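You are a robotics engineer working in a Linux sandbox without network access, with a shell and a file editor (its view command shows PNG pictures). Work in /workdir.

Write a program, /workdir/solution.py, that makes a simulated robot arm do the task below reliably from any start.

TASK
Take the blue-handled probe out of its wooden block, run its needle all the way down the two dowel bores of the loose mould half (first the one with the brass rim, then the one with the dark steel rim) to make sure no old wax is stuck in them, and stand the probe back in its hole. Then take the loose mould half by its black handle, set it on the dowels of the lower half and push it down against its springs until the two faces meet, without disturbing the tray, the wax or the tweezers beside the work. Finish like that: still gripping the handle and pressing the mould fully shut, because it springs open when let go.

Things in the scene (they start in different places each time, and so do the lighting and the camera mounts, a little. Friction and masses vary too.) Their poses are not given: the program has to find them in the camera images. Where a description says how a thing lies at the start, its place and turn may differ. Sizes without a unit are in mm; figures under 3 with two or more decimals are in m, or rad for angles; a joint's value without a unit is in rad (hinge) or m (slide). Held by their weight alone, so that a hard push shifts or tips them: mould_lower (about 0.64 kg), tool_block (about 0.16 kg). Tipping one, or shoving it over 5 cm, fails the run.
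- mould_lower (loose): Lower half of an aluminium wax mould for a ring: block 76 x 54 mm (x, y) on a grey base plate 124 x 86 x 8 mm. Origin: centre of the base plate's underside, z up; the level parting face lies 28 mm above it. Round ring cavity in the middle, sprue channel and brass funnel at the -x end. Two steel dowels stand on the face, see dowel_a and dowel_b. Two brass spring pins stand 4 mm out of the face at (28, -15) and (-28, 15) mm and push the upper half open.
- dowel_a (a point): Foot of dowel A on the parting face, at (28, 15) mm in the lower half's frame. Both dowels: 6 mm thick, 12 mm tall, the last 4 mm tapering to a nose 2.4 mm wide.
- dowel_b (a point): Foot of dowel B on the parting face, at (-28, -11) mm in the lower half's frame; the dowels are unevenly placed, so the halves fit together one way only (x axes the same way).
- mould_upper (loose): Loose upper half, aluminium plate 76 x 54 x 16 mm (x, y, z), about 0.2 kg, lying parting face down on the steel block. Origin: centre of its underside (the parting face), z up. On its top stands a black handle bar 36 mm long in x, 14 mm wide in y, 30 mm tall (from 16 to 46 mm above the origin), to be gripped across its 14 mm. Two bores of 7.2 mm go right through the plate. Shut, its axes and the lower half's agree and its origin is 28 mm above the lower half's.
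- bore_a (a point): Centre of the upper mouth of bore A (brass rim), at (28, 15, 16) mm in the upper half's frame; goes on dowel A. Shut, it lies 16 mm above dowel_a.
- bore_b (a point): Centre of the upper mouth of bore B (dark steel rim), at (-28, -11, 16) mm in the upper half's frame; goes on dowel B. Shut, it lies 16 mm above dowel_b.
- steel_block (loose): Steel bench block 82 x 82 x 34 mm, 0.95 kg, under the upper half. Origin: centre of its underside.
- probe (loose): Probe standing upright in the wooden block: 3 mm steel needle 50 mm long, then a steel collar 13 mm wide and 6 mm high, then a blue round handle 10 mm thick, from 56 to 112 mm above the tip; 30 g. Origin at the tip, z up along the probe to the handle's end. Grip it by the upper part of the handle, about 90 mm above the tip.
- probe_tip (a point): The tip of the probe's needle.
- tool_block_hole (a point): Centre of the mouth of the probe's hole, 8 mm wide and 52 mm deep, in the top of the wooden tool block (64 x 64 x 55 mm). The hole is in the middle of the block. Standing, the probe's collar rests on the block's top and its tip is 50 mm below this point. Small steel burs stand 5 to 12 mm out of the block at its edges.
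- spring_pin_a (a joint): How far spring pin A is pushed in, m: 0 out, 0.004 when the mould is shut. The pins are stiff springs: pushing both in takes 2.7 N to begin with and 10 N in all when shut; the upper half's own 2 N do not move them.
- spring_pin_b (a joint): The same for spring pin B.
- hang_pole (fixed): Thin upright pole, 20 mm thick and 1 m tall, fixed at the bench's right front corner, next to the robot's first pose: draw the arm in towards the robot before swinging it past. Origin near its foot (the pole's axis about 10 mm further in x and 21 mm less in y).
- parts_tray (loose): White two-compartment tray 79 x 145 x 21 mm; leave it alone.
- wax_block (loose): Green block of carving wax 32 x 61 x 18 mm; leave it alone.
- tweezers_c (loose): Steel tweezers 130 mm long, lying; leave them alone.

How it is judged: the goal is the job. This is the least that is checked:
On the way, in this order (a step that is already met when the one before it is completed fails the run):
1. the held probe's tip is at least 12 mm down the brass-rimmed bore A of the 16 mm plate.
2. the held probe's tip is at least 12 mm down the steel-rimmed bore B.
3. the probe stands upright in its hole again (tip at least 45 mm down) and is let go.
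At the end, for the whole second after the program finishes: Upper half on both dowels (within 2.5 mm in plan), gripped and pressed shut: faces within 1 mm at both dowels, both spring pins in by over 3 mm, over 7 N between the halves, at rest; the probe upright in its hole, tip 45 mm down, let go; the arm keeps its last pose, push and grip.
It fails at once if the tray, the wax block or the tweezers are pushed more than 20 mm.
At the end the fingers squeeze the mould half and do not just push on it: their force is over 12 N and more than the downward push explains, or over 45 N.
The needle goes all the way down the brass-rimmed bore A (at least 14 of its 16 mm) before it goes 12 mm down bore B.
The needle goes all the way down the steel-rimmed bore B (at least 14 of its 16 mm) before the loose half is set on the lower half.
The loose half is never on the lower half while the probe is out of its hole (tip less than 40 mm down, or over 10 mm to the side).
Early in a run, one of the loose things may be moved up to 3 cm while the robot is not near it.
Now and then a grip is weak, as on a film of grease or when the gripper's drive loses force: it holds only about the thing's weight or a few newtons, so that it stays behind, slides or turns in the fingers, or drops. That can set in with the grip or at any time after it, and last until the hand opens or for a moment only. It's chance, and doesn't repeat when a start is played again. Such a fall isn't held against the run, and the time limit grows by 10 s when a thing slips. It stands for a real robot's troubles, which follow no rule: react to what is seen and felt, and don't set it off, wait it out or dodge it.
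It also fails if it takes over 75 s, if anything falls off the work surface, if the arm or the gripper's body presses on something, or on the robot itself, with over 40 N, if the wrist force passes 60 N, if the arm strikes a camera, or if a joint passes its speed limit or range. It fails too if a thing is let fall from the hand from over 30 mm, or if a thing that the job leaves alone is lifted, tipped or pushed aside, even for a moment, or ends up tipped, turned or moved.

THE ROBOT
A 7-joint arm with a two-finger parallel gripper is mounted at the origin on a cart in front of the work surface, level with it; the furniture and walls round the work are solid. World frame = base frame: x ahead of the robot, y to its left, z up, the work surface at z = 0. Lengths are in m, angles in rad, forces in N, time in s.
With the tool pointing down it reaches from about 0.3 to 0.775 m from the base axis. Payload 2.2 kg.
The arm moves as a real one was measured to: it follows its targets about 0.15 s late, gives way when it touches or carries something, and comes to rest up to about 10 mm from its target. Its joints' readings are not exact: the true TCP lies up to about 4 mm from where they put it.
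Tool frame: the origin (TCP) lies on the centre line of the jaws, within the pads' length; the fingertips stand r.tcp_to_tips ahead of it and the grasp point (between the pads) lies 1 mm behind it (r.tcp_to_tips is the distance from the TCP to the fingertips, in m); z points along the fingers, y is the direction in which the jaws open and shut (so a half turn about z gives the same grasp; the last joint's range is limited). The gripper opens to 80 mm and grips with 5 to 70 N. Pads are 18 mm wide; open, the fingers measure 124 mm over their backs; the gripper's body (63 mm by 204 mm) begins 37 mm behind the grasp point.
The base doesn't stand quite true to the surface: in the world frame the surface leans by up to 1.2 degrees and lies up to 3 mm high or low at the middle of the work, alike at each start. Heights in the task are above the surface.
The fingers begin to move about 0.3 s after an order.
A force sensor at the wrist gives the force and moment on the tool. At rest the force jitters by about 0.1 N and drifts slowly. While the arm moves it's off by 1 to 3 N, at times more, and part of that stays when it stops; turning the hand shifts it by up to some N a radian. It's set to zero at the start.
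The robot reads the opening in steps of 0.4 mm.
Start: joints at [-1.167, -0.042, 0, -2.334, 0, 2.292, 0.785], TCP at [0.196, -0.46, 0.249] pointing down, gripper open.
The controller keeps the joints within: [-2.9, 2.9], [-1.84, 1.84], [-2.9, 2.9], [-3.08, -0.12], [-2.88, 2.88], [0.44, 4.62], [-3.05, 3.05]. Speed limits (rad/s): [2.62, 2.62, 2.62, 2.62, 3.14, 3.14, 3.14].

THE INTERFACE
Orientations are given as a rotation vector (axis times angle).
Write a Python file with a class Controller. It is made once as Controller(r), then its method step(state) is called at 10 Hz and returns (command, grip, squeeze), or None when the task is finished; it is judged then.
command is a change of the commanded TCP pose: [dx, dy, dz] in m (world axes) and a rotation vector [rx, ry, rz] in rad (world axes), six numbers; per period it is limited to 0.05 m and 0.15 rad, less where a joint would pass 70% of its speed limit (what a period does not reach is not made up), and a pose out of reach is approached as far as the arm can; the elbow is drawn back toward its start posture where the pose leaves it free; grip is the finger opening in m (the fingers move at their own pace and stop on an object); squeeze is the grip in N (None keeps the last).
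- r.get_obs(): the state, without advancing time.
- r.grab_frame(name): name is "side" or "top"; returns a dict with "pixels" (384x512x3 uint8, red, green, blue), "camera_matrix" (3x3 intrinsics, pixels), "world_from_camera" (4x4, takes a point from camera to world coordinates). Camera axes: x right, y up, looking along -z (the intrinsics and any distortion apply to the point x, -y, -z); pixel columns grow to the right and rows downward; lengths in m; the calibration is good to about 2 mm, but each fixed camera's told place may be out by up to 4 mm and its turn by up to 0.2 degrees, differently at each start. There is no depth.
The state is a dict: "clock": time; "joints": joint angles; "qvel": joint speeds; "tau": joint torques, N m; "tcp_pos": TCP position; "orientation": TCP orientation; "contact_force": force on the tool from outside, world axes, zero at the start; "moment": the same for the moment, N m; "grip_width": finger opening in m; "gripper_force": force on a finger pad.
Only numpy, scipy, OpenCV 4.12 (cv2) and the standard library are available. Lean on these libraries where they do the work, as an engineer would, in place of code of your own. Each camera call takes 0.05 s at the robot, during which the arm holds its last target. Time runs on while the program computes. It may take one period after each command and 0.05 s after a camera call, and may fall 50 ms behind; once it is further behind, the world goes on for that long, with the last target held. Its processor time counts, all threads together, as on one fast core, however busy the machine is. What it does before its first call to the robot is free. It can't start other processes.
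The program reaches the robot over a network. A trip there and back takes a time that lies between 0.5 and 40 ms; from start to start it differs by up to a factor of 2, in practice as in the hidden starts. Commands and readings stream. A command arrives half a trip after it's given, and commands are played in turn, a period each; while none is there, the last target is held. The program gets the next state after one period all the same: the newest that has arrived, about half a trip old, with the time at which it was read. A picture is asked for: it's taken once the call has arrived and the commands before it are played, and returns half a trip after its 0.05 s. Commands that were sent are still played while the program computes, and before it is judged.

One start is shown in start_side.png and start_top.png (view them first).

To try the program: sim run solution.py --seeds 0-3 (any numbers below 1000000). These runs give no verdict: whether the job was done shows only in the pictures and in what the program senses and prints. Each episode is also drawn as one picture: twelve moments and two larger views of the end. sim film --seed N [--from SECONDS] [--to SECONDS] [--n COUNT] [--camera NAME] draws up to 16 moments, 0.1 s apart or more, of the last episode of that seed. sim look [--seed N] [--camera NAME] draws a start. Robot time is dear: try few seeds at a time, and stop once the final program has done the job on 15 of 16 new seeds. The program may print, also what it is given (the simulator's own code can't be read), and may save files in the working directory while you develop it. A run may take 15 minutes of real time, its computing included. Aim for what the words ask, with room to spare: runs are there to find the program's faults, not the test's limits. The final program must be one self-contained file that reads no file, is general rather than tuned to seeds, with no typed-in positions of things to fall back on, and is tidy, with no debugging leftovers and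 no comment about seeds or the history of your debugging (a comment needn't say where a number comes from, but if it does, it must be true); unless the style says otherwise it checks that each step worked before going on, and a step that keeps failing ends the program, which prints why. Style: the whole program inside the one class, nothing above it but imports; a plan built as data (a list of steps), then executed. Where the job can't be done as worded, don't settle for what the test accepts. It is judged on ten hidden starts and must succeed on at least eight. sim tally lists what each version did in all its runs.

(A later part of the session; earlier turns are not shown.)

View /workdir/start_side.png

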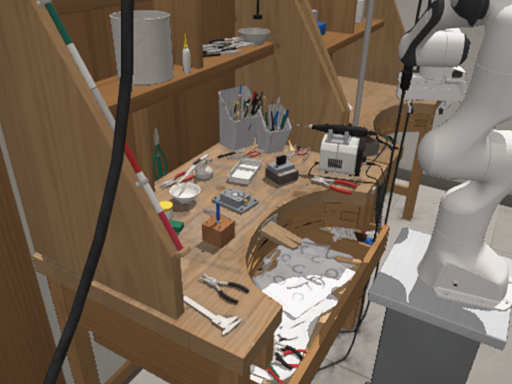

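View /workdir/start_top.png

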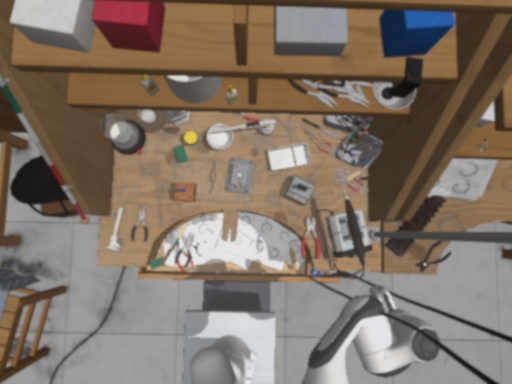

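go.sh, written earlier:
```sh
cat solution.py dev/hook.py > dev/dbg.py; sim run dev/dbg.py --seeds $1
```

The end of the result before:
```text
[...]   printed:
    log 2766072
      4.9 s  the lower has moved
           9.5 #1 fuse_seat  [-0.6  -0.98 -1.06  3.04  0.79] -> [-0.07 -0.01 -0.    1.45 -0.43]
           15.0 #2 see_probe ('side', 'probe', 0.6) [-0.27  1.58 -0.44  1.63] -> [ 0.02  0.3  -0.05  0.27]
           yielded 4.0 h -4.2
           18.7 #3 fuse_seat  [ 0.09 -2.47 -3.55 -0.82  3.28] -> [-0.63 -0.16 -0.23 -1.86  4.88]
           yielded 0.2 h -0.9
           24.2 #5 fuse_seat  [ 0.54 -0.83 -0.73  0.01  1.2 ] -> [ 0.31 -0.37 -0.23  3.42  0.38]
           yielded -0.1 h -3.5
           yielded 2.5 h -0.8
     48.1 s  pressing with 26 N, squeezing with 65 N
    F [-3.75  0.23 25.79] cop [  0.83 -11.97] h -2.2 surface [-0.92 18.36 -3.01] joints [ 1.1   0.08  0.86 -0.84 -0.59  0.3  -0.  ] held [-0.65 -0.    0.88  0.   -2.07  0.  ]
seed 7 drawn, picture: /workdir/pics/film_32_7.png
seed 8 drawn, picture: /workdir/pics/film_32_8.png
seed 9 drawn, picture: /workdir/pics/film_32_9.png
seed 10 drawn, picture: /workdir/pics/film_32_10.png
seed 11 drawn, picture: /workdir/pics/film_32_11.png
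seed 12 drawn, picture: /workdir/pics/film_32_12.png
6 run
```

```bash
cd /workdir; f(){ python3 dev/tr.py "$@" | cut -c1-130; echo; }; echo S7; f 2758659 8.6 10.3 16 17.6 38.5 41; echo S12; f 2766072 9.1 10.6 17 18.8; echo S10; f 2758613 8.9 10.4; echo S11; f 2765664 39.8 45.1; python3 - <<'E'
import pickle,numpy as np
for n in(2758659,2766072,2758613):
    log,ev=pickle.load(open(f'data/run{n}.pkl','rb'));p=None
    for l in log:
        k=(round(l['st']['grip_width']*1e3,1),round(l['st']['gripper_force']))
        if k!=p and l['held']:print(n,round(l['st']['clock'],1),k)
        p=k
E
python3 dev/vw.py 2758659:2:3:4:5:6 2766072:2:3:4:5:6 2758613:2:3:4:5:6 2765664:1:2:7
```

View /workdir/pics/vw.png

```text
S7
8.7 [596.4 250.6  95.2] e [0.5 0.3 1.0] [-0.3 -3.1  7.6] F [-0.0 -0.5 -0.0] [ 0 -1  0] 27.6 0 
8.8 [596.4 250.4  95.1] e [0.5 0.5 1.1] [ 0.3 -3.0  5.6] F [-0.2 -0.3  0.2] [-1 -1  0] 17.8 0 
8.9 [596.3 250.7  95.1] e [0.6 0.2 1.2] [ 2.0 -2.4  1.3] F [ 0.1 -0.5  0.0] [-5 -1  0] 8.7 65 
9.0 [596.4 251.1  95.4] e [0.6 0.1 3.3] [ 2.9 -1.2 -0.4] F [ 0.0  0.1 -0.3] [ 0 -1  0] 8.7 65 
9.1 [596.5 251.1  95.4] e [ 0.7 -0.0  8.0] [ 1.0 -2.0  2.5] F [-0.1  0.1 -0.2] [2 0 0] 9.4 21 
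9.2 [596.9 250.5  95.9] e [ 0.2  0.4 14.6] [-0.4 -1.8  3.8] F [ 0.3  0.0 -1.0] [-2  1  0] 9.8 5 
9.3 [597.7 250.4  98.6] e [-0.8  0.4 21.3] [-1.6  0.5  3.7] F [ 0.1 -0.6 -1.3] [-2 -2 -1] 9.8 5 
9.4 [598.0 251.0 104.1] e [-1.2 -0.3 25.4] [-2.0  2.0  3.0] F [-0.3  0.2 -0.9] [-1  0 -1] 9.8 5 
9.5 [598.1 251.8 112.2] e [-1.4 -1.1 26.8] [-2.6  2.8  1.8] F [-0.4 -0.4 -0.3] [1 0 0] 9.8 5 
9.6 [598.3 251.9 122.3] e [-1.7 -1.2 26.2] [-3.2  3.3  1.1] F [-0.6  1.0 -0.9] [0 0 0] 9.8 5 
9.7 [598.6 251.2 132.9] e [-2.0 -0.6 25.1] [-3.2  3.5  1.2] F [-0.0  0.3 -0.3] [-1  0  0] 9.8 5 
9.8 [598.4 250.8 142.9] e [-1.9 -0.0 24.6] [-2.5  3.7  1.7] F [ 0.1  0.3 -0.6] [-2 -1  0] 9.8 5 
9.9 [598.1 250.9 152.3] e [-1.6 -0.2 24.7] [-1.9  4.2  1.6] F [ 0.6 -0.4 -0.3] [-2  1  0] 9.8 5 
10.0 [598.6 251.6 162.0] e [-2.2 -0.9 22.2] [-2.0  5.2  1.0] F [ 0.6  0.2 -0.6] [-1  2  0] 9.8 5 
10.1 [599.9 252.0 171.9] e [-3.5 -1.3 17.0] [-2.5  5.8  0.6] F [ 0.2 -0.3 -0.7] [ 0 -1  0] 9.8 5 
10.2 [600.2 251.5 180.6] e [-3.7 -0.8 10.6] [-2.4  5.0  0.7] F [-0.2 -0.2 -0.2] [ 0 -3  0] 9.8 5 
10.3 [599.2 250.9 187.2] e [-2.5 -0.1  7.5] [-1.2  3.1  1.3] F [-0.5  0.6  0.0] [-2  0  0] 9.8 5 
16.1 [ 589.9 -181.7  133.2] e [ 0.3  0.9 -3.9] [-2.4 -0.8 -0.9] F [-0.4 -0.5  0.4] [-2  1 -1] 9.8 5 
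16.2 [ 590.0 -181.4  131.4] e [ 0.3  0.7 -3.9] [-1.8 -1.1 -2.8] F [ 0.0 -0.1  0.2] [-2  1 -1] 9.8 5 
16.3 [ 590.3 -180.3  129.5] e [-0.1 -0.4 -3.8] [-1.3 -1.4 -6.0] F [ 0.1  0.4 -0.5] [ 2 -1  0] 9.8 5 
16.4 [ 590.4 -180.0  127.6] e [-0.2 -0.7 -3.7] [-1.2 -1.4 -5.8] F [0.2 0.5 0.0] [ 2 -1  0] 9.8 5 
16.5 [ 590.2 -180.9  125.8] e [ 0.0  0.2 -3.7] [-1.3 -1.4 -1.6] F [ 0.5 -0.0  0.7] [ 0  0 -1] 9.8 5 
16.6 [ 589.9 -181.8  124.0] e [ 0.3  1.1 -3.7] [-1.8 -1.2  1.3] F [-0.4 -0.1  0.4] [-2  1 -1] 9.8 5 
16.7 [ 590.0 -181.5  122.3] e [ 0.2  0.8 -3.8] [-1.6 -1.1 -0.1] F [0.4 0.3 0.4] [-2  1 -1] 9.8 5 
16.8 [ 590.4 -180.3  120.5] e [-0.1 -0.3 -3.8] [-0.5 -1.5 -4.6] F [0.2 0.3 0.0] [ 1 -1 -1] 9.8 5 
16.9 [ 590.6 -180.0  118.9] e [-0.4 -0.6 -4.0] [-0.5 -1.0 -2.6] F [0.5 0.1 0.7] [3 1 1] 9.8 5 
17.0 [ 590.3 -181.2  117.6] e [-0.2  0.6 -4.6] [-0.6 -0.5  4.2] F [-0.1  0.0  0.8] [1 2 0] 9.8 5 
17.1 [ 590.1 -182.1  116.1] e [ 0.1  1.4 -3.8] [-1.0 -0.3  5.0] F [-0.1  0.0  1.7] [-2  8 -3] 8.7 66 T
17.2 [ 590.5 -181.5  115.8] e [-0.3  1.1 -0.5] [ 2.0 -0.1 -7.3] F [-0.6 -0.2  4.9] [-10  27   0] 8.7 65 T
17.3 [ 590.7 -181.1  115.8] e [-0.6  0.8 -0.5] [ 3.1  0.2 -9.9] F [-0.4 -0.7  4.0] [-9 19  2] 8.7 65 T
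17.4 [ 590.0 -182.3  115.4] e [0.2 1.9 3.8] [ 1.5 -0.6 14.3] F [-0.4  0.6  3.9] [22  5  0] 8.7 65 
38.5 [ 568.6 -156.9   58.9] e [-0.7 -1.6  0.8] [  0.9  -1.6 -13.7] F [0.2 0.4 0.3] [ 2 -1  1] 46.5 0 
38.6 [ 568.5 -157.2   59.1] e [-0.6 -1.3  0.7] [ 0.5 -1.4 -6.7] F [ 0.2 -0.1  0.9] [ 5 -2  1] 37.4 0 
38.7 [ 567.7 -159.8   59.0] e [0.2 1.2 0.7] [-1.0 -1.3  8.6] F [ 0.7 -0.8  0.3] [-3  0 -1] 27.6 0 
38.8 [ 567.4 -160.6   59.0] e [0.5 2.1 0.8] [-2.1 -1.1  5.7] F [ 0.5 -0.4  0.5] [-8  1 -3] 17.8 0 
38.9 [ 568.0 -158.6   58.9] e [-0.1  0.0  0.9] [  0.9  -2.0 -16.5] F [-0.3 -0.7  0.4] [-4  3  1] 13.6 65 
39.0 [ 568.4 -156.9   59.0] e [-0.5 -1.6  2.6] [  0.6  -2.0 -17.9] F [ 0.3  0.2 -0.4] [-1 -2  2] 13.6 65 
39.1 [ 568.2 -157.9   58.9] e [-0.2 -0.6  6.2] [ 0.5 -2.3  1.6] F [0.4 1.8 0.3] [ 9 -1 -1] 14.0 6 
39.2 [ 567.9 -159.6   59.4] e [ 0.0  1.1 11.0] [ 0.6 -1.5  7.9] F [-0.3 -0.4 -0.9] [-3  7 -3] 14.0 6 
39.3 [ 568.9 -159.4   62.2] e [-1.0  1.0 11.8] [ 1.7  1.1 -4.6] F [-0.5 -0.3 -0.4] [-6  9 -1] 14.0 6 
39.4 [ 570.1 -158.1   66.9] e [-2.2 -0.3  8.9] [  2.3   2.5 -14.5] F [ 0.3 -0.3 -0.3] [-1  8  1] 14.0 6 
39.5 [ 570.7 -158.2   72.5] e [-2.9 -0.3  3.3] [ 1.4  3.3 -7.7] F [ 0.2  0.4 -0.7] [2 1 2] 14.0 6 
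39.6 [ 570.4 -159.4   77.0] e [-2.7  0.9 -1.3] [0.8 4.0 6.6] F [-0.1  0.1 -0.2] [ 1 -2 -2] 14.0 6 
39.7 [ 569.8 -159.6   78.6] e [0.0 0.0 0.0] [0.0 0.0 0.0] F [-0.5 -0.8  1.6] [-7 -1 -3] 14.0 6 
39.8 [ 568.8 -158.2   77.5] e [ 1.0 -1.4  1.0] [  1.7  -2.9 -19.9] F [ 0.4 -0.5  0.7] [-4 -1  0] 14.0 6 
39.9 [ 568.5 -157.9   77.2] e [ 1.3 -1.7  1.3] [  1.6  -3.6 -16.5] F [-0.2 -0.0 -0.0] [10  2  4] 14.0 6 
40.0 [ 568.6 -160.3   77.8] e [1.2 0.7 0.8] [ 1.8 -2.4  7.6] F [-0.1 -0.7  0.5] [ 3 -1 -1] 14.0 6 
40.1 [ 568.6 -161.7   78.0] e [1.3 2.1 0.6] [ 1.1 -1.6 10.0] F [-0.4 -0.9 -0.3] [-8  2 -3] 17.4 0 
40.2 [ 569.1 -159.8   78.0] e [0.7 0.2 0.6] [-0.7 -0.8 -8.7] F [-0.1  0.0  1.2] [-1  0  0] 26.5 0 
40.3 [ 569.6 -157.9   78.0] e [ 0.2 -1.7 15.1] [ -1.3  -0.7 -16.1] F [ 0.1 -0.4  0.2] [ 4 -1  1] 36.3 0 
40.4 [ 569.6 -158.1   78.0] e [ 0.3 -1.5 29.6] [-1.5 -0.9 -3.6] F [-0.6 -1.0 -0.2] [3 0 1] 46.1 0 
40.5 [ 570.1 -158.9   79.9] e [-0.3 -0.7 42.2] [-0.9  1.6  7.1] F [ 0.2 -0.5 -1.7] [-6  0 -1] 49.5 0 
40.6 [ 571.4 -159.3   90.3] e [-1.6 -0.3 46.2] [ 2.7  3.6 -0.9] F [-1.7 -0.3 -0.9] [-2  2 -2] 49.9 0 
40.7 [ 572.8 -159.4  108.0] e [-3.0 -0.3 43.0] [ 3.9  5.9 -7.3] F [-0.9 -0.0 -0.2] [ 0 -1  0] 53.3 0 
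40.8 [ 573.2 -159.0  126.8] e [-3.4 -0.6 38.7] [ 1.9  6.9 -5.4] F [ 0.4  0.9 -0.4] [ 0 -1  1] 62.4 0 
40.9 [ 572.7 -158.8  143.1] e [-2.9 -0.9 36.9] [-0.2  6.6 -3.1] F [ 0.7 -0.6 -0.2] [-2  1 -1] 72.2 0 

S12
9.2 [628.4 296.8  94.1] e [0.7 0.0 0.9] [ 2.9 -1.5 -2.6] F [ 0.5 -0.1  0.0] [1 0 0] 26.8 0 
9.3 [628.1 297.4  94.1] e [ 1.0 -0.5  1.0] [ 2.6 -1.9 -1.4] F [-0.3  0.7 -0.1] [3 1 0] 17.0 0 
9.4 [628.4 296.7  94.0] e [0.7 0.1 1.0] [ 0.2 -3.3  3.6] F [ 0.2  0.4 -0.7] [ 0 -2 -1] 8.7 65 
9.5 [628.8 295.9  94.1] e [0.5 1.0 3.3] [ 0.7 -2.7  0.7] F [ 0.3  0.2 -0.1] [-2 -2  0] 8.7 65 
9.6 [628.7 296.3  94.1] e [0.6 0.7 8.1] [ 1.4 -2.4 -3.6] F [ 0.4  0.1 -0.1] [-1 -1  1] 8.7 65 
9.7 [628.5 297.1  94.7] e [ 0.7 -0.3 14.6] [ 0.1 -2.1 -1.4] F [ 0.1  0.3 -1.1] [1 2 0] 8.7 65 
9.8 [629.3 297.1  97.7] e [-0.2 -0.7 21.1] [-4.0 -1.0  5.8] F [ 0.6  0.2 -1.2] [ 0 -1  0] 8.7 65 
9.9 [629.9 297.1 103.5] e [-1.0 -0.7 24.7] [-4.1  0.9  1.4] F [-0.5 -0.6 -0.3] [-5 -3  0] 8.7 65 
10.0 [629.8 298.6 111.9] e [-0.9 -2.0 25.9] [ -3.6   2.3 -11.2] F [-0.2  0.3 -0.3] [1 0 2] 9.4 20 
10.1 [629.8 298.8 122.1] e [-1.1 -2.2 25.2] [-2.6  3.3 -8.3] F [ 0.2  0.3 -0.5] [2 0 2] 9.4 17 
10.2 [630.5 297.2 132.6] e [-1.6 -0.8 24.2] [-4.2  2.5  6.5] F [ 0.2 -0.0 -0.0] [-2  0 -2] 9.4 17 
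10.3 [630.7 296.1 142.5] e [-1.9  0.4 23.7] [-3.5  2.7  7.8] F [ 0.2  0.1 -1.7] [-3 -1 -2] 9.4 17 
10.4 [630.1 297.2 152.0] e [-1.3 -0.6 23.8] [-3.0  3.5 -5.9] F [-0.0 -0.0 -0.1] [-5  0  1] 9.4 17 
10.5 [630.2 299.0 161.8] e [-1.5 -2.5 21.1] [ -3.0   4.8 -10.5] F [-0.3  1.0  0.0] [3 2 2] 9.4 17 
10.6 [631.6 298.6 171.6] e [-3.0 -2.2 16.0] [-4.9  4.7 -0.3] F [ 0.5  0.2 -0.9] [ 1 -1  0] 9.4 17 
17.1 [ 587.2 -240.5  132.5] e [-0.2 -0.8 -3.7] [-1.2 -1.4 -7.4] F [ 0.1 -0.1  0.4] [ 0 -4  0] 9.4 17 
17.2 [ 587.1 -241.0  130.8] e [-0.1 -0.3 -3.9] [-0.9 -1.4 -5.3] F [0.3 0.1 0.1] [ 2 -2  0] 9.4 17 
17.3 [ 586.6 -242.1  129.0] e [ 0.4  0.8 -3.8] [-1.4 -1.3 -0.6] F [ 0.2 -0.2 -0.0] [ 0 -1 -1] 9.4 17 
17.4 [ 586.4 -242.5  127.1] e [ 0.5  1.1 -3.7] [-2.2 -1.1  0.8] F [-0.2  0.2  0.4] [-3  0 -1] 9.4 17 
17.5 [ 586.8 -241.6  125.2] e [ 0.1  0.2 -3.6] [-1.8 -1.4 -2.2] F [-0.2  0.1  0.4] [ 0 -1  0] 9.4 17 
17.6 [ 587.3 -240.6  123.4] e [-0.3 -0.7 -3.6] [-1.4 -1.5 -5.0] F [0.3 0.6 0.1] [ 1 -2  0] 9.4 17 
17.7 [ 587.2 -240.8  121.7] e [-0.3 -0.5 -3.7] [-1.1 -1.3 -3.5] F [-0.2  0.1  0.1] [ 3 -2  0] 9.4 17 
17.8 [ 586.8 -241.9  119.9] e [ 0.2  0.6 -3.7] [-1.1 -1.3  0.9] F [-0.7 -0.3  0.1] [0 0 0] 9.4 17 
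17.9 [ 586.6 -242.3  118.1] e [ 0.3  1.0 -3.8] [-1.6 -1.0  2.1] F [-0.4 -0.3 -0.1] [-1 -1  0] 9.4 17 
18.0 [ 587.1 -241.7  116.7] e [-0.1  0.5 -4.1] [-0.0 -0.8 -1.8] F [ 0.2 -0.4  2.6] [1 3 0] 9.4 17 T
18.1 [ 587.5 -240.8  116.2] e [-0.6 -0.3 -5.4] [ 0.7 -0.6 -5.0] F [-0.3  0.4  2.3] [6 8 0] 9.4 17 T
18.2 [ 587.3 -241.4  115.3] e [-0.4  0.3 -6.3] [ 0.6 -0.5  2.6] F [0.6 0.0 2.1] [5 4 0] 9.4 17 T
18.3 [ 586.6 -243.0  113.6] e [ 0.2  1.8 -5.5] [-0.2  0.1 10.9] F [0.4 0.1 2.1] [-2  4 -1] 9.4 17 T
18.4 [ 586.8 -243.1  112.7] e [-0.1  2.0 -0.5] [0.6 1.0 5.9] F [-0.8 -0.2  4.9] [-1 31  0] 8.7 65 T
18.5 [ 587.3 -242.2  112.7] e [-0.4  1.3 -0.5] [ 4.3 -0.3 -9.7] F [-0.7 -0.1  5.5] [-19  25   2] 8.7 65 T
18.6 [ 586.4 -243.4  112.4] e [0.5 2.4 3.8] [ 2.3 -0.7 14.7] F [0.0 0.1 5.4] [3 3 1] 8.7 65 

S10
8.9 [565.5 283.9  95.3] e [0.4 0.5 1.0] [ 0.3 -2.7  7.6] F [-0.4 -0.1  0.2] [-1 -2  1] 27.6 0 
9.0 [565.5 283.8  95.4] e [0.3 0.5 0.9] [ 0.7 -2.4  6.9] F [-0.1  0.2  0.2] [-1 -1  0] 17.8 0 
9.1 [565.4 284.1  95.3] e [0.5 0.3 1.0] [ 1.4 -2.2  6.0] F [ 0.1 -0.1 -0.1] [-1  0  0] 8.7 65 
9.2 [565.4 284.2  95.5] e [0.6 0.2 3.2] [ 1.3 -1.8  5.1] F [-0.2 -0.2 -0.0] [ 0 -1  0] 8.7 65 
9.3 [565.5 284.2  95.5] e [0.6 0.2 7.9] [ 0.5 -2.2  4.3] F [-0.0 -0.1 -0.2] [ 0 -2  1] 9.1 27 
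9.4 [565.8 284.0  96.1] e [ 0.2  0.3 14.4] [-0.2 -1.6  3.4] F [-0.5 -0.4 -0.3] [-2  1  1] 9.8 3 
9.5 [566.5 284.2  98.9] e [-0.7  0.1 21.1] [-1.0  0.9  2.3] F [-0.0 -0.4 -0.7] [0 0 1] 9.8 3 
9.6 [566.8 284.7 104.3] e [-1.1 -0.5 25.2] [-1.6  2.2  1.0] F [-0.1  0.6 -0.7] [0 0 0] 8.7 65 
9.7 [567.0 285.1 112.3] e [-1.4 -1.0 26.8] [-2.6  2.7 -0.7] F [-0.4 -0.1 -0.8] [0 0 1] 8.7 65 
9.8 [567.4 285.0 122.3] e [-1.8 -1.0 26.2] [-3.3  3.2 -1.4] F [-1.2 -0.4  0.0] [0 0 0] 8.7 65 
9.9 [567.5 284.7 132.9] e [-2.0 -0.6 25.1] [-2.7  3.7 -1.0] F [ 0.9 -0.4 -0.5] [-1  0  1] 8.7 65 
10.0 [567.2 284.6 142.9] e [-1.7 -0.4 24.6] [-2.0  4.0  0.1] F [-1.4  0.6 -0.9] [-1  0  0] 8.7 65 
10.1 [566.9 284.8 152.4] e [-1.5 -0.6 24.6] [-1.7  4.6  0.4] F [-1.2 -0.7 -0.2] [-1  2  1] 8.7 65 
10.2 [567.7 285.1 162.1] e [-2.3 -0.9 22.1] [-1.9  5.4 -1.0] F [-0.4  0.4 -0.4] [-1  2  1] 8.7 65 
10.3 [569.0 285.2 171.9] e [-3.7 -1.1 17.0] [-2.4  5.8 -1.4] F [-0.1 -0.3 -0.5] [ 0 -2  0] 8.7 65 

S11
39.8 [ 597.1 -105.5   86.9] e [ 0.1 -0.9 -8.6] [ -0.7   0.2 -13.7] F [ 0.0  0.6 -0.3] [1 1 0] 13.6 65 
39.9 [ 596.8 -105.7   83.1] e [ 0.4 -0.8 -7.7] [ -0.4   0.2 -12.3] F [-0.8 -0.8 -0.2] [ 1  1 -1] 13.6 65 
40.0 [ 596.6 -105.9   79.8] e [ 0.6 -0.6 -6.2] [ -0.6   0.5 -10.2] F [-0.4 -0.2  0.4] [ 0  1 -1] 13.6 65 
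40.1 [ 596.4 -106.1   76.9] e [ 0.8 -0.4 -5.1] [-0.6  0.8 -9.6] F [ 0.2 -0.1 -0.2] [0 1 0] 13.6 65 
40.2 [ 596.3 -106.1   74.4] e [ 0.9 -0.3 -4.3] [ -0.2   1.0 -10.0] F [-0.1 -0.3 -0.0] [-1  1  0] 13.6 65 
40.3 [ 596.2 -106.1   72.4] e [ 1.0 -0.3 -4.1] [ 0.0  1.3 -9.8] F [ 0.2 -0.6  0.2] [0 1 0] 13.6 65 
40.4 [ 596.2 -106.1   70.7] e [ 1.0 -0.3 -4.3] [-0.0  1.5 -9.3] F [-0.0 -0.1 -0.4] [1 0 0] 13.6 65 
40.5 [ 596.4 -106.2   69.3] e [ 0.8 -0.2 -4.7] [-0.1  2.0 -8.7] F [-0.7  0.2  3.3] [10 17  0] 13.6 65 T
40.6 [ 597.0 -106.3   69.3] e [ 0.1 -0.1 -6.5] [-0.4  3.5 -7.9] F [-0.6 -0.4  2.5] [4 7 1] 13.6 65 T
40.7 [ 597.1 -106.3   69.0] e [ 0.0 -0.1 -8.0] [-0.8  3.7 -7.5] F [-1.0 -0.2  4.8] [ 7 23  1] 13.6 65 T
40.8 [ 597.1 -106.3   68.9] e [-0.0 -0.1 -9.7] [-1.1  4.1 -7.3] F [-1.3 -0.4  6.0] [ 8 26  1] 13.6 65 T
40.9 [ 597.3 -106.3   68.6] e [-0.2 -0.1 -0.5] [-1.2  4.8 -7.2] F [-1.9 -0.0  8.1] [ 9 36  1] 13.6 65 T
41.0 [ 597.3 -106.4   68.4] e [-0.3 -0.1 -0.5] [-1.4  5.3 -7.1] F [-1.8  0.1  9.5] [11 44  0] 13.6 65 T
41.1 [ 597.2 -106.7   68.4] e [-0.1  0.3  1.0] [-0.0  4.7 -5.0] F [ 2.5 -1.2  3.1] [-23 -56  -5] 13.6 65 
41.2 [ 596.5 -107.0   67.5] e [0.6 0.7 5.0] [ 2.3  1.5 -2.0] F [ 2.2 -1.5  2.8] [-26 -53   0] 13.6 65 
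41.3 [ 596.9 -106.9   66.8] e [0.3 0.5 7.2] [ 1.8  1.1 -2.5] F [-0.4 -0.8  0.3] [-3  3  0] 13.6 65 
41.4 [ 598.2 -106.8   68.8] e [-0.4  2.8  5.2] [ 5.1 15.9 -2.5] F [ 0.5 -0.9 -0.3] [ 0 -3 -1] 13.6 65 
41.5 [ 598.6 -106.8   71.7] e [-0.7  2.8  2.2] [ 4.3 16.2 -2.4] F [-0.2 -0.1 -0.2] [0 1 0] 13.6 65 
41.6 [ 598.6 -105.8   73.4] e [-0.6  1.8  0.6] [ 3.6 11.6 -2.3] F [ 0.4 -1.5 -0.0] [-8 -2  0] 13.6 65 
41.7 [ 599.0 -102.8   73.9] e [-0.7 -1.3  0.0] [ 0.0  4.1 -3.8] F [-0.1 -0.1  0.3] [ 4 -2  0] 13.6 65 
41.8 [ 599.3 -102.1   74.3] e [-1.1 -2.0 -0.4] [-1.4  3.0 -3.8] F [0.1 0.0 0.0] [ 4 -4  0] 13.6 65 
41.9 [ 599.0 -103.8   74.2] e [-0.7 -0.3 -0.3] [-0.8  2.7 -2.0] F [-0.2 -0.6  0.0] [-1 -5  0] 13.6 65 
42.0 [ 598.4 -105.4   74.0] e [-0.1  1.3 -0.1] [ 0.2  1.9 -0.1] F [-0.3 -0.4 -0.3] [-6 -2  0] 13.6 65 
42.1 [ 598.4 -105.1   73.9] e [-0.1  1.0 -0.0] [-0.3  1.7 -0.3] F [-0.0 -0.4  0.1] [-4 -2  0] 13.6 65 
42.2 [ 598.7 -103.6   73.8] e [-0.4 -0.5  0.1] [-1.1  1.7 -1.6] F [ 0.5 -0.2 -0.1] [ 1 -3  0] 13.6 65 
42.3 [ 598.7 -103.0   73.8] e [-0.4 -1.1  0.1] [-0.8  1.4 -1.5] F [-0.0 -0.6 -0.2] [ 2 -2  0] 13.6 65 
42.4 [ 598.6 -103.7   73.8] e [-0.3 -0.4 -1.7] [-0.0  1.2 -0.2] F [-0.1  0.2  0.2] [-1  1  0] 13.6 65 
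42.5 [ 598.4 -104.6   73.7] e [-0.1  0.5 -3.4] [ 0.2  1.1 -0.2] F [ 0.1 -0.4  0.1] [-3  1  0] 13.6 65 
42.6 [ 598.3 -104.8   73.6] e [-0.0  0.7 -5.1] [ 0.1  0.8 -1.8] F [ 0.0 -0.6  0.3] [-3 -2  0] 13.6 65 
42.7 [ 598.1 -104.1   72.4] e [ 0.2  0.0 -5.7] [-1.0 -0.0 -2.2] F [-0.4  0.5  0.4] [-2  0  1] 13.6 65 
42.8 [ 597.9 -103.7   70.2] e [ 0.5 -0.5 -5.2] [-1.5 -0.5  1.8] F [-0.4  0.1  0.0] [-1  0 -1] 13.6 65 
42.9 [ 598.3 -103.8   69.3] e [-0.0 -0.3 -6.2] [-0.8  1.9  2.3] F [-0.7  0.0  3.6] [ 5 -1  0] 13.6 65 T
43.0 [ 598.5 -103.9   69.2] e [-0.3 -0.1 -7.9] [ 2.0  2.7 -3.6] F [-0.9  0.1  4.4] [ 6  1 -1] 13.6 65 T
43.1 [ 598.7 -104.0   69.1] e [-0.5  0.0 -9.5] [ 2.3  3.7 -6.3] F [-1.1  0.6  5.9] [25 14  0] 13.6 65 T
43.2 [ 598.7 -104.3   68.8] e [-0.5  0.3 -0.5] [0.7 4.3 4.3] F [-1.2  0.9  7.2] [26 16  6] 13.6 65 T
43.3 [ 598.6 -105.4   67.8] e [-0.4  1.3 -0.5] [-0.2  5.1 18.4] F [-0.1 -2.1  2.8] [-65  -2   7] 13.6 65 T
43.4 [ 597.0 -106.4   64.7] e [ 1.4  2.4 -0.5] [ 1.0  0.0 15.4] F [ 1.0 -1.8 -0.5] [-29 -39   1] 13.6 65 T
43.5 [ 595.8 -105.0   63.6] e [ 2.7  1.1 -0.5] [ 3.6 -4.8 -0.2] F [ 1.2 -1.9  0.6] [-38 -20  -1] 13.6 65 T
43.6 [ 594.8 -104.3   60.8] e [ 3.9  0.3 -0.5] [ 2.9 -8.9  0.1] F [ 1.2 -0.7  4.3] [-11 -54   5] 13.6 65 T
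43.7 [ 594.6 -104.9   57.5] e [ 3.9  0.9 -0.5] [ 1.4 -7.5 15.6] F [-2.7  0.9 18.2] [42 24 12] 13.6 65 T
43.8 [ 594.7 -104.8   57.4] e [ 3.8  0.7 -0.5] [-0.6 -8.2 17.1] F [-4.4 -0.5 21.5] [ 1 55  1] 13.6 65 T
43.9 [ 594.6 -104.9   57.1] e [ 4.0  0.8 -0.5] [ -0.4 -10.2   6.5] F [-2.6 -1.3 24.6] [-11   4 -12] 13.6 65 T
44.0 [ 594.6 -105.0   57.1] e [ 3.9  1.0 -0.5] [  1.7 -11.4  -1.0] F [-2.2 -1.4 26.1] [ -4   8 -11] 13.6 65 T
44.1 [ 594.6 -105.1   57.0] e [ 4.0  1.1 -0.5] [  1.9 -12.6   3.1] F [-3.3  0.5 26.9] [30 26 13] 13.6 65 T
44.2 [ 594.7 -105.0   57.0] e [ 3.9  0.9 -0.5] [  0.4 -13.3  14.8] F [-2.8  0.4 26.7] [31 22 14] 13.6 65 T
44.3 [ 594.7 -104.9   57.0] e [ 3.9  0.8 -0.5] [ -1.1 -14.2  12.9] F [-3.8 -1.0 28.2] [ 8 38  1] 13.6 65 T
44.4 [ 594.8 -105.0   57.0] e [ 3.7  0.9 -0.5] [ -0.5 -14.9   2.6] F [-3.5 -0.9 26.4] [ -5  24 -11] 13.6 65 T
44.5 [ 594.8 -105.1   56.9] e [ 3.7  1.0 -0.5] [  0.0 -16.0   1.1] F [-5.2 -0.8 29.6] [10 66 -8] 13.6 65 T
44.6 [ 594.8 -105.1   56.9] e [ 3.7  1.0 -0.5] [  0.1 -17.5   9.4] F [-5.7  0.9 31.3] [43 69 18] 13.6 65 T
44.7 [ 594.8 -105.0   56.8] e [ 3.6  0.9 -0.5] [ -0.4 -17.2  14.1] F [-4.9  0.2 29.9] [27 62 21] 13.6 65 T
44.8 [ 594.8 -105.0   56.9] e [ 3.5  0.9 -0.5] [ -0.9 -14.4   8.8] F [-3.5 -0.1 27.1] [14 49 -3] 13.6 65 T
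44.9 [ 595.0 -105.0   56.9] e [ 3.2  1.0 -0.5] [  0.1 -12.2  -0.6] F [-4.0 -1.0 26.3] [12 63 -7] 13.6 65 T
45.0 [ 595.1 -105.1   57.0] e [ 3.1  1.0 -0.5] [  0.4 -11.9   0.7] F [-5.1 -0.5 26.4] [26 76  7] 13.6 65 T

2758659 9.1 (9.4, 21)
2758659 9.2 (9.8, 5)
2758659 17.1 (8.7, 66)
2758659 17.2 (8.7, 65)
2758659 39.1 (14.0, 6)
2766072 10.0 (9.4, 20)
2766072 10.1 (9.4, 17)
2766072 18.4 (8.7, 65)
2758613 9.3 (9.1, 27)
2758613 9.4 (9.8, 3)
2758613 9.6 (8.7, 65)
```

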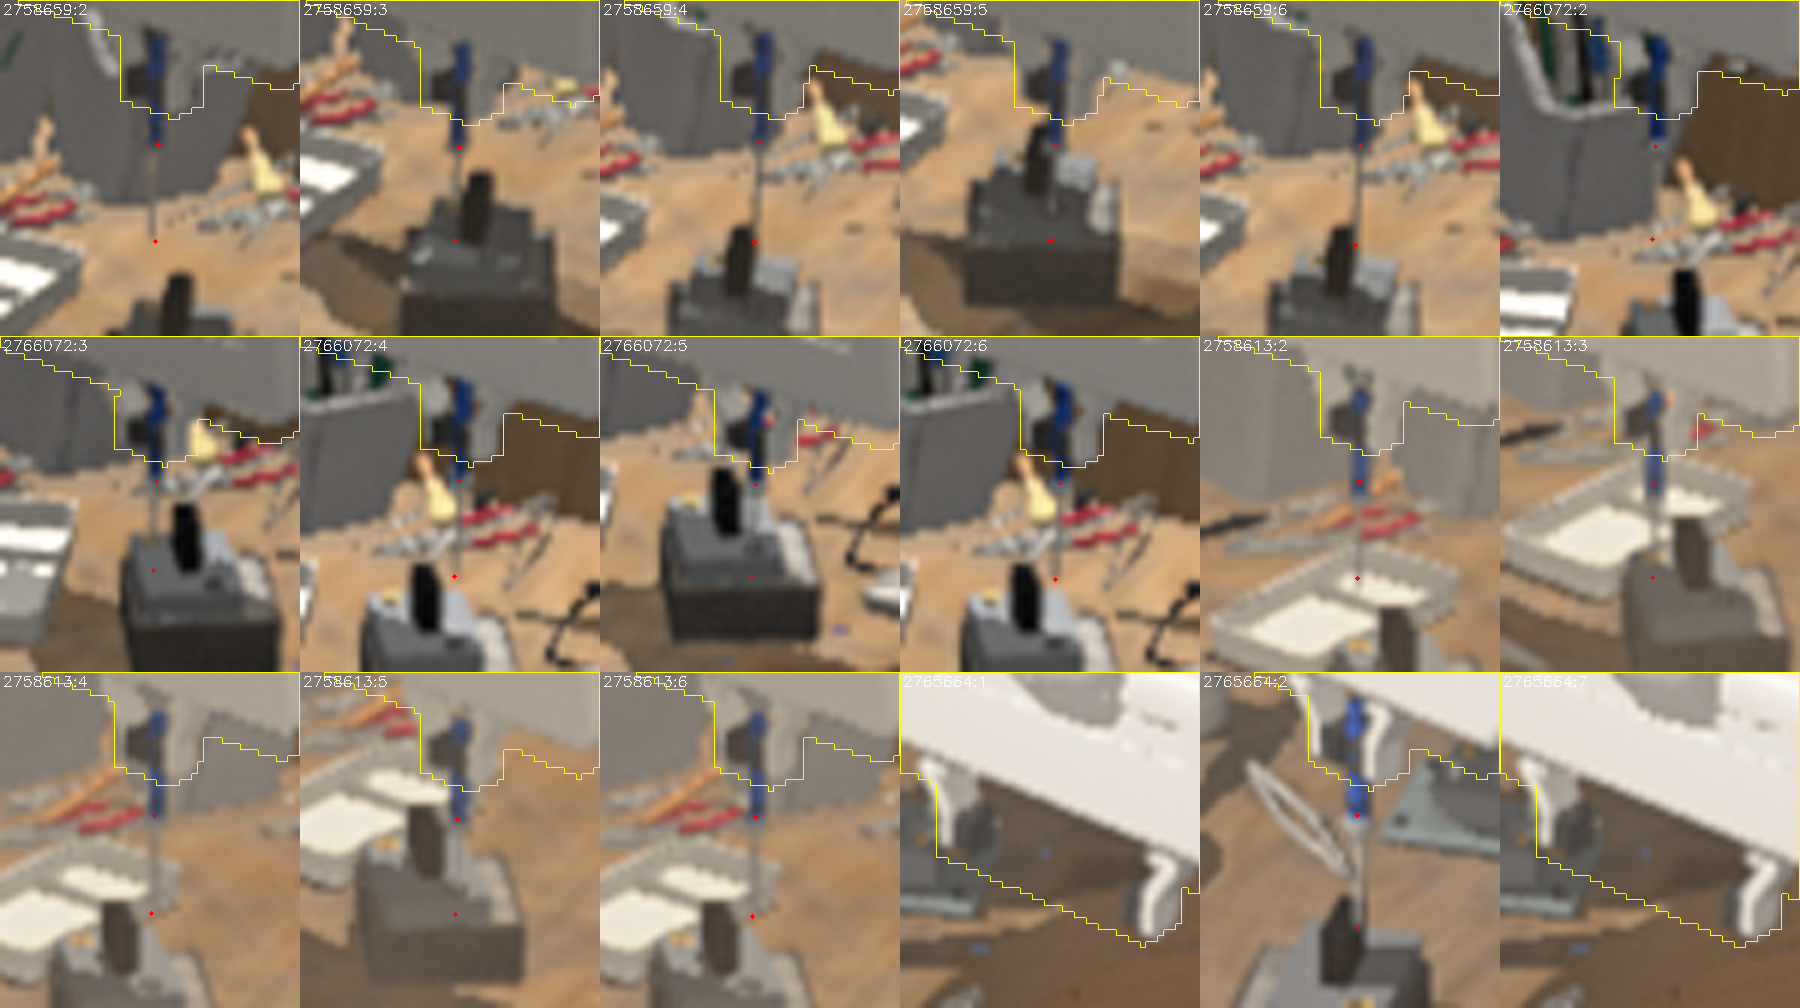

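```bash
cd /workdir && cat -n solution.py | sed -n 1,420p
```

```bash
cd /workdir && cat -n solution.py | sed -n '421,$p'
```

```bash
cd /workdir && cat dev/hook.py dev/go.sh dev/tr.py dev/ed.py dev/ctl3.py; ls -lt data | head -20; sim tally
```

```text
     1	import cv2
     2	import numpy as np
     3	from scipy.spatial.transform import Rotation
     4	
     5	
     6	class Controller:
     7	    """Clears the loose mould half's bores with the probe, then shuts the mould.
     8	
     9	    Parts are located by fitting rendered models to the pictures. A Kalman filter joins these
    10	    fits with what the hand touches, and so also learns the errors of the cameras and joints
    11	    and the lean of the surface. Each step of the plan is a generator that yields once a period.
    12	    Poses are 4x4 matrices. The "hand" frame is the tool frame turned over, so that z is up.
    13	    """
    14	
    15	    class Failed(Exception):
    16	        """A step did not work; the plan goes on at step `resume` (default: the same step)."""
    17	
    18	        def __init__(self, why, resume=None):
    19	            super().__init__(why)
    20	            self.resume = resume
    21	
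    22	    MAX_FAILURES = 4
    23	
    24	    # The parts (m).
    25	    BORES = {"A": (0.028, 0.015), "B": (-0.028, -0.011)}
    26	    PLATE, STEEL, BLOCK, NEEDLE, FACE, DOWEL, PIN = 0.016, 0.034, 0.055, 0.050, 0.028, 0.012, 0.004
    27	    GRIP_HEIGHT = {None: 0.0, "probe": 0.090, "upper": 0.031}
    28	    GRIP_WIDTH = {"probe": 0.010, "upper": 0.014}
    29	    WEIGHT = {None: 0.0, "probe": 0.3, "upper": 2.0}
    30	    MARKS = {"lower": np.array([[0.05, 0, 0.015], [-0.05, 0, 0.015]]),
    31	             "upper": np.array([[0.03, 0, 0.016], [-0.03, 0, 0.016]]),
    32	             "block": np.array([[0.03, 0, 0.055], [-0.03, 0, 0.055]])}
    33	
    34	    # The arm: links as (a, d, twist in quarter turns), and its impedance and joint friction.
    35	    LINKS = [(0, 0.333, 0), (0, 0, -1), (0, 0.316, 1), (0.0825, 0, 1), (-0.0825, 0.384, -1),
    36	             (0, 0, 1), (0.088, 0, 1)]
    37	    WRIST_TO_TCP, TCP_TO_CAP, TCP_TO_SENSOR = 0.2096, 0.285, 0.21
    38	    JOINT_STIFFNESS = np.diag([75.0, 72, 114, 29, 65, 57, 20])
    39	    TOOL_STIFFNESS = np.diag([535.0, 535, 535, 0, 0, 0])
    40	    FRICTION = np.array([1.0, 1.75, 1.2, 0.8, 1.35, 1.7, 0.5])
    41	    FRICTION_RAMP = np.array([0.006, 0.003, 0.006, 0.003, 0.003, 0.003, 0.003])
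    42	    SQUEEZE, PRESS = 65.0, 25.0
    43	    PROBE_YAW = 1.35    # jaws along the bench's side panel, and across the side camera's view
    44	    TRAVEL_HEIGHT = 0.205
    45	
    46	    # The filter's state: name -> prior standard deviations.
    47	    PRIORS = {"top": [0.0025] * 3 + [0.002] * 3,       # camera shift and turn
    48	              "side": [0.0025] * 3 + [0.002] * 3,
    49	              "surface": [0.002, 0.012, 0.012],        # height and lean
    50	              "joints": [0.002] * 7,                   # errors of the readings
    51	              "lower": [0.05, 0.05, 0.5, 0.0001],      # x, y, turn, height above the surface
    52	              "upper": [0.05, 0.05, 0.5, 0.0002],
    53	              "block": [0.05, 0.05, 0.5, 0.0001],
    54	              "held": [0.0] * 6}                       # shift and turn in the fingers
    55	
    56	    BLUR = {"top": 1.0, "side": 0.55}
    57	    GAMMA, SUBPIXELS = 1.8, 5
    58	
    59	    def __init__(self, r):
    60	        cv2.setNumThreads(1)
    61	        self.r = r
    62	        self.models = self.build_models()
    63	        ends = np.cumsum([len(s) for s in self.PRIORS.values()])
    64	        self.at = {k: np.arange(e - len(s), e) for (k, s), e in zip(self.PRIORS.items(), ends)}
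    65	        self.x = np.zeros(ends[-1])
    66	        self.cov = np.diag(np.concatenate(list(self.PRIORS.values())) ** 2)
    67	        self.frames, self.backdrop, self.seen, self.beside = {}, None, {}, {}
    68	        self.held, self.probe_in_block, self.cleared = None, True, set()
    69	        self.half_stand, self.regripped = None, False
    70	        self.opening, self.push, self.touching = 0.08, 0.0, False
    71	        self.forces, self.rest = [], np.zeros(6)
    72	        self.sense(r.get_obs())
    73	        self.target = self.reading.copy()
    74	        self.aim = self.reading.copy()
    75	        self.past_aims = [self.aim] * 5
    76	        self.trim = np.zeros(6)
    77	        self.plan = [
    78	            ("find the parts", self.find_parts, ()),
    79	            ("swing to the bench", self.swing_in, ()),
    80	            ("take the probe", self.take_probe, ()),
    81	            ("clear bore A", self.clear_bore, ("A",)),
    82	            ("clear bore B", self.clear_bore, ("B",)),
    83	            ("stand the probe back", self.return_probe, ()),
    84	            ("take the loose half", self.take_half, ()),
    85	            ("set it on the dowels", self.set_half, ()),
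    86	            ("press the mould shut", self.press_shut, ()),
    87	        ]
    88	        self.runner = self.execute()
    89	
    90	    def step(self, state):
    91	        self.sense(state)
    92	        if next(self.runner, "finished") == "finished":
    93	            return None
    94	        return self.servo(), self.opening, self.SQUEEZE
    95	
    96	    def execute(self):
    97	        names = [name for name, _, _ in self.plan]
    98	        failures = dict.fromkeys(names, 0)
    99	        index = 0
   100	        while index < len(self.plan):
   101	            name, action, arguments = self.plan[index]
   102	            try:
   103	                yield from action(*arguments)
   104	                self.say(f"{name}: done")
   105	                index += 1
   106	            except self.Failed as failure:
   107	                failures[name] += 1
   108	                self.say(f"{name}: {failure}")
   109	                if failures[name] >= self.MAX_FAILURES:
   110	                    self.say(f"giving up: '{name}' failed {failures[name]} times")
   111	                    return
   112	                index = names.index(failure.resume or name)
   113	
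   114	    def say(self, text):
   115	        print(f"{self.state['clock']:5.1f} s  {text}")
   116	
   117	    # ------------------------------------------------------------------ the steps
   118	
   119	    def find_parts(self):
   120	        yield
   121	        self.snap("top", "side")
   122	        for name in ("lower", "block", "upper"):
   123	            self.find(name)
   124	        self.backdrop = self.frames["side"]["pixels"]
   125	
   126	    def swing_in(self):
   127	        """Draws the hand in, then swings it round inside the pole."""
   128	        start = np.arctan2(self.aim[1, 3], self.aim[0, 3])
   129	        end = self.lookout()
   130	        arc = [self.pose(0.37 * np.cos(a), 0.37 * np.sin(a), self.aim[2, 3], yaw)
   131	               for a, yaw in zip(np.linspace(start, 0, 5)[1:4],
   132	                                 np.linspace(self.yaw(self.aim), self.yaw(end), 5)[1:4])]
   133	        yield from self.move(*arc, end, speed=0.35)
   134	
   135	    def take_probe(self):
   136	        self.probe_in_block = True
   137	        yield from self.survey()
   138	        if not self.probe_stands():
   139	            raise self.Failed("the probe is not in its block")
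   140	        grasp = self.hole() @ self.pose(z=self.GRIP_HEIGHT["probe"])
   141	        yield from self.move(self.raised(grasp, 0.06))
   142	        yield from self.move(grasp, speed=0.1)
   143	        yield from self.settle()
   144	        yield from self.grip("probe")
   145	        self.loosen("block", [0.0007, 0.0007, 0.01, 0])
   146	        self.fuse_seat(self.hole, (0.0013, 0.0013, 0.0003), 0.012)
   147	        self.probe_in_block = False
   148	        yield from self.move(self.raised(self.aim, self.NEEDLE + 0.045), speed=0.1)
   149	
   150	    def clear_bore(self, bore):
   151	        """Runs the needle down to the steel block; stopped by the plate, it tries nearby."""
   152	        def bottom(x=None):
   153	            return self.turned(self.part("upper", x) @ self.pose(*self.BORES[bore]), self.PROBE_YAW)
   154	        if bore in self.cleared:
   155	            return
   156	        hover = self.PLATE + 0.042
   157	        yield from self.carry(bottom(), hover)
   158	        self.snap("top", "side")
   159	        self.see_cap()
   160	        for _ in range(3):
   161	            if not self.see_probe():
   162	                break
   163	            yield from self.carry(bottom(), hover)
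   164	            self.snap("top", "side")
   165	        if not self.refresh("upper") and not self.looks_unmoved("upper"):
   166	            yield from self.survey()
   167	            yield from self.carry(bottom(), hover)
   168	        missed = []
   169	        while len(missed) < 5:
   170	            felt = (yield from self.feel(bottom(), self.PLATE, 3.0, missed)) is not None
   171	            self.snap("side")
   172	            slipped = self.see_probe(self.height_above(bottom()) < self.PLATE / 2)
   173	            height = self.height_above(bottom())
   174	            if felt and abs(height) < 0.006 or slipped and abs(height) < 0.003:
   175	                self.fuse_seat(bottom, (0.0013, 0.0013, 0.0004))
   176	                self.cleared.add(bore)
   177	                break
   178	            if abs(height - self.PLATE) > 0.005:
   179	                break
   180	            yield from self.back_off(bottom, self.PLATE, missed)
   181	        self.loosen("upper", [0.0003, 0.0003, 0.005, 0])
   182	        yield from self.move(self.raised(self.aim, self.PLATE), speed=0.045, stop=False)
   183	        yield from self.move(self.raised(self.aim, hover - self.height_above(bottom(), self.aim)), speed=0.12)
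   184	        if bore not in self.cleared:
   185	            if missed:
   186	                yield from self.survey()
   187	            raise self.Failed(f"the needle stopped {height * 1e3:.1f} mm above the bottom")
   188	
   189	    def return_probe(self):
   190	        """By touch, since the bench's side panel may hide the block from the side camera."""
   191	        yield from self.settle(0.002)
   192	        self.snap("side")
   193	        self.see_probe()
   194	        yield from self.carry(self.hole(), self.NEEDLE + 0.025)
   195	        missed = []
   196	        while len(missed) < 3:
   197	            yield from self.feel(self.hole(), self.NEEDLE, 3.0, missed)
   198	            height = self.height_above(self.hole())
   199	            if height < self.NEEDLE / 2:
   200	                yield from self.release()
   201	                self.probe_in_block = True
   202	                self.loosen("upper", [0.001, 0.001, 0.02, 0])
   203	                self.forget("upper")
   204	                return
   205	            if abs(height - self.NEEDLE) > 0.004:
   206	                break
   207	            yield from self.back_off(self.hole, self.NEEDLE, missed)
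   208	        yield from self.survey()
   209	        raise self.Failed(f"the probe stopped {height * 1e3:.1f} mm too high")
   210	
   211	    def take_half(self):
   212	        yield from self.survey()
   213	        if not self.probe_stands():
   214	            raise self.Failed("the probe is not standing in its block", "take the probe")
   215	        if self.half_stand is None:
   216	            self.half_stand = self.part("upper")
   217	        flip = self.choose_flip()
   218	        grasp = self.part("upper") @ self.pose(z=self.GRIP_HEIGHT["upper"], yaw=flip)
   219	        self.opening = 0.05
   220	        yield from self.move(self.raised(grasp, self.aim[2, 3] - grasp[2, 3] - 0.04))
   221	        yield from self.move(grasp, speed=0.1)
   222	        yield from self.settle()
   223	        yield from self.grip("upper", flip)
   224	        self.fuse_grasp_of_half()
   225	        self.regripped = False
   226	        yield from self.move(self.raised(self.aim, 0.016), speed=0.06)
   227	        yield from self.wait(2)
   228	        if self.load(4) > -0.4 * self.WEIGHT["upper"]:
   229	            yield from self.release()
   230	            raise self.Failed("its weight is not felt")
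   231	
   232	    def set_half(self):
   233	        """Lowers the half until it bears on the spring pins; stopped by the dowels, it tries nearby."""
   234	        yield from self.carry(self.shut(), self.DOWEL + 0.022)
   235	        missed = []
   236	        while len(missed) < 5:
   237	            yielded = yield from self.feel(self.shut(), self.DOWEL, 7.0, missed)
   238	            height = self.height_above(self.shut())
   239	            on_springs = yielded is not None and 0.0018 < yielded < 0.0055
   240	            if height < self.PIN or on_springs and height > self.DOWEL / 2:
   241	                return
   242	            if abs(height - self.DOWEL) > 0.005:
   243	                break
   244	            yield from self.back_off(self.shut, self.DOWEL, missed)
   245	        yield from self.put_half_back()
   246	        raise self.Failed(f"it stopped {height * 1e3:.1f} mm above the lower half", "take the loose half")
   247	
   248	    def press_shut(self):
   249	        """Presses with a regulated force, rolling with the half until its face lies flat."""
   250	        self.touching, pressed = True, 0
   251	        for _ in range(40):
   252	            self.push = np.clip(self.push + 0.2 * (self.PRESS - self.load()), 0, 1.5 * self.PRESS)
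   253	            force, moment = np.split(np.mean(self.forces[-2:], axis=0) - self.rest, 2)
   254	            moment += np.cross([0, 0, self.TCP_TO_SENSOR + self.GRIP_HEIGHT["upper"]], force)
   255	            turn = 0.006 * (moment - np.clip(moment, -0.3, 0.3)) * [1, 1, 0]
   256	            self.aim = self.hand_for(self.shifted(self.aim @ self.in_hand(), np.r_[0, 0, 0, turn]))
   257	            yield from self.bear(1)
   258	            pressed += abs(self.load() - self.PRESS) < 0.15 * self.PRESS
   259	            if pressed >= 10:
   260	                break
   261	        height = self.height_above(self.shut())
   262	        if pressed >= 10 and abs(height) < 0.0038 and self.state["gripper_force"] > 0.8 * self.SQUEEZE:
   263	            self.say(f"pressing with {self.load(3):.0f} N, squeezing with {self.state['gripper_force']:.0f} N")
   264	            return
   265	        why = (f"{height * 1e3:.1f} mm from shut, pressing with {self.load(3):.0f} N, "
   266	               f"squeezing with {self.state['gripper_force']:.0f} N")
   267	        if height > 0 and self.regripped:
   268	            yield from self.put_half_back()
   269	            raise self.Failed(why, "take the loose half")
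   270	        yield from self.regrip_on_dowels()
   271	        raise self.Failed(why)
   272	
   273	    # ------------------------------------------------------------------ skills
   274	
   275	    def lookout(self):
   276	        """A hand pose near the tool block from which both cameras see all the parts."""
   277	        return self.pose(0.38, 0.6 * self.part("block")[1, 3], self.TRAVEL_HEIGHT if self.held else 0.18,
   278	                         self.PROBE_YAW)
   279	
   280	    def survey(self):
   281	        goal = self.lookout()
   282	        if not self.held:
   283	            self.opening = 0.08
   284	        if np.linalg.norm(goal[:2, 3] - self.aim[:2, 3]) > 0.01:
   285	            yield from self.move(self.raised(self.aim, goal[2, 3] - self.aim[2, 3]), speed=0.15, stop=False)
   286	        yield from self.move(goal)
   287	        yield from self.settle(0.002)
   288	        self.snap("top", "side")
   289	        self.see_cap()
   290	        for name in ("lower", "upper", "block"):
   291	            if not self.refresh(name):
   292	                self.find(name)
   293	        self.renew_backdrop()
   294	
   295	    def choose_flip(self):
   296	        """Which way round to grip the handle: the one that keeps the last joint in range."""
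   297	        def cost(flip):
   298	            a, b = (self.last_joint(self.part(name) @ self.pose(yaw=flip))
   299	                    for name in ("upper", "lower"))
   300	            beyond = max(abs(a), abs(b), 2.85) - 2.85
   301	            return 50 * beyond + abs(a - self.state["joints"][6]) + abs(a - b)
   302	        return min((0.0, np.pi), key=cost)
   303	
   304	    def grip(self, name, flip=0.0):
   305	        """Closes the fingers; opens and closes them again if they do not squeeze."""
   306	        self.rest = np.mean(self.forces[-3:], axis=0)
   307	        for _ in range(2):
   308	            self.opening = 0.0
   309	            for period in range(16):
   310	                yield
   311	                firm = self.state["gripper_force"] > 0.8 * self.SQUEEZE
   312	                if period > 3 and (firm or self.state["grip_width"] < 0.003):
   313	                    break
   314	            if firm or self.state["grip_width"] < 0.003:
   315	                break
   316	            self.say("the fingers do not squeeze")
   317	            yield from self.open_fingers()
   318	        yield
   319	        if not firm or abs(self.state["grip_width"] - self.GRIP_WIDTH[name]) > 0.004:
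   320	            yield from self.open_fingers()
   321	            raise self.Failed("no proper grip", "take the probe" if name == "probe" else "take the loose half")
   322	        self.held = name
   323	        self.reset("held", [0, 0, 0, 0, 0, flip], [0.008, 0.0002, 0.008, 0.003, 0.05, 0.004])
   324	
   325	    def check_grip(self):
   326	        name = self.held
   327	        if name and self.state["grip_width"] < self.GRIP_WIDTH[name] - 0.004:
   328	            self.held, self.push, self.opening, self.aim = None, 0.0, 0.08, self.hand()
   329	            raise self.Failed("it has slipped out of the fingers",
   330	                              "take the probe" if name == "probe" else "take the loose half")
   331	
   332	    def open_fingers(self):
   333	        self.opening = 0.05
   334	        for _ in range(12):
   335	            yield
   336	            if self.state["grip_width"] > 0.028:
   337	                break
   338	
   339	    def release(self):
   340	        self.held, self.push, self.aim = None, 0.0, self.hand()
   341	        yield from self.open_fingers()
   342	
   343	    def put_half_back(self):
   344	        yield from self.carry(self.half_stand, 0.028)
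   345	        yield from self.feel(self.half_stand, 0.0, 4.0)
   346	        yield from self.release()
   347	
   348	    def regrip_on_dowels(self):
   349	        flip = np.pi * round(self.value("held")[5] / np.pi)
   350	        yield from self.release()
   351	        yield from self.move(self.shut() @ self.pose(z=self.PIN + self.GRIP_HEIGHT["upper"], yaw=flip), speed=0.05)
   352	        yield from self.settle(0.001)
   353	        yield from self.grip("upper", flip)
   354	        self.fuse_seat(lambda x: self.raised(self.shut(x), self.PIN), (0.0005, 0.0005, 0.0003), 0.003)
   355	        self.regripped = True
   356	
   357	    def carry(self, seat, height):
   358	        """Brings the held thing to `height` above its seat, travelling at the higher level."""
   359	        goal = self.raised(self.hand_for(seat), height)
   360	        level = max(goal[2, 3], self.aim[2, 3])
   361	        if np.linalg.norm(goal[:2, 3] - self.aim[:2, 3]) > 0.08 and self.held == "probe":
   362	            level = max(level, self.TRAVEL_HEIGHT)
   363	        yield from self.move(*[self.raised(T, level - T[2, 3]) for T in (self.aim, goal)], goal, speed=0.22)
   364	        yield from self.settle(0.001)
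   365	
   366	    def back_off(self, seat, mouth, missed):
   367	        """Notes that the held thing was stopped at the height `mouth`, and lifts it clear."""
   368	        self.say("missed the hole")
   369	        self.fuse_seat(lambda x: self.raised(seat(x), mouth), (0.05, 0.05, 0.0005))
   370	        missed.append(self.held_spot())
   371	        yield from self.move(self.raised(self.aim, 0.006), speed=0.06)
   372	
   373	    def feel(self, seat, mouth, force, missed=()):
   374	        """Lowers the held thing onto its seat, beside any missed spots, until `force` pushes back.
   375	
   376	        It goes slowly near the seat and near the height `mouth`. Returns how far the obstacle
   377	        yielded while the force grew, or None if nothing was met.
   378	        """
   379	        grid = np.mgrid[-20:21, -20:21].reshape(2, -1).T * 0.0005
   380	        spots = grid + self.held_spot() + (seat - self.held_pose())[:2, 3]
   381	        cost = np.linalg.norm(grid, axis=1)
   382	        for spot in missed:
   383	            cost[np.linalg.norm(spots - spot, axis=1) < 0.0028] = np.inf
   384	        seated = self.pose(*grid[cost.argmin()]) @ self.hand_for(seat)
   385	        height = self.aim[2, 3] - seated[2, 3]
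   386	        self.aim = self.raised(seated, height)
   387	        if missed:
   388	            yield from self.settle()
   389	        self.rest = np.mean(self.forces[-3:], axis=0)
   390	        floor, lingered, first_touch = -0.005 - force / 800, 0, None
   391	        while lingered < 4:
   392	            fall = 0.0029 if height > mouth + 0.007 else 0.004 if 0.01 < height < mouth - 0.008 else 0.0018
   393	            lingered += height == floor
   394	            height = max(height - fall, floor)
   395	            self.aim = self.raised(seated, height)
   396	            yield from self.wait(1)
   397	            self.touching = self.load() > 1.5
   398	            first_touch = (first_touch or self.reading[2, 3]) if self.touching else None
   399	            if self.load() > force:
   400	                self.push = force
   401	                yield from self.bear(2)
   402	                return first_touch - self.reading[2, 3]
   403	        return None
   404	
   405	    def bear(self, periods):
   406	        """Pushes down with self.push, at whatever height the hand is stopped."""
   407	        for _ in range(periods):
   408	            self.aim = self.raised(self.aim, self.hand()[2, 3] - self.aim[2, 3] - 0.0005)
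   409	            yield from self.wait(1)
   410	
   411	    def load(self, periods=1):
   412	        """The upward force on the hand since self.rest was taken."""
   413	        return np.mean(self.forces[-periods:], axis=0)[2] - self.rest[2]
   414	
   415	    def held_spot(self):
   416	        """Where the held thing is in plan, by the joints' readings alone."""
   417	        return (self.reading @ self.in_hand())[:2, 3]
   418	
   419	    def height_above(self, seat, hand=None):
   420	        return ((self.hand() if hand is None else hand) @ self.in_hand())[2, 3] - seat[2, 3]
```

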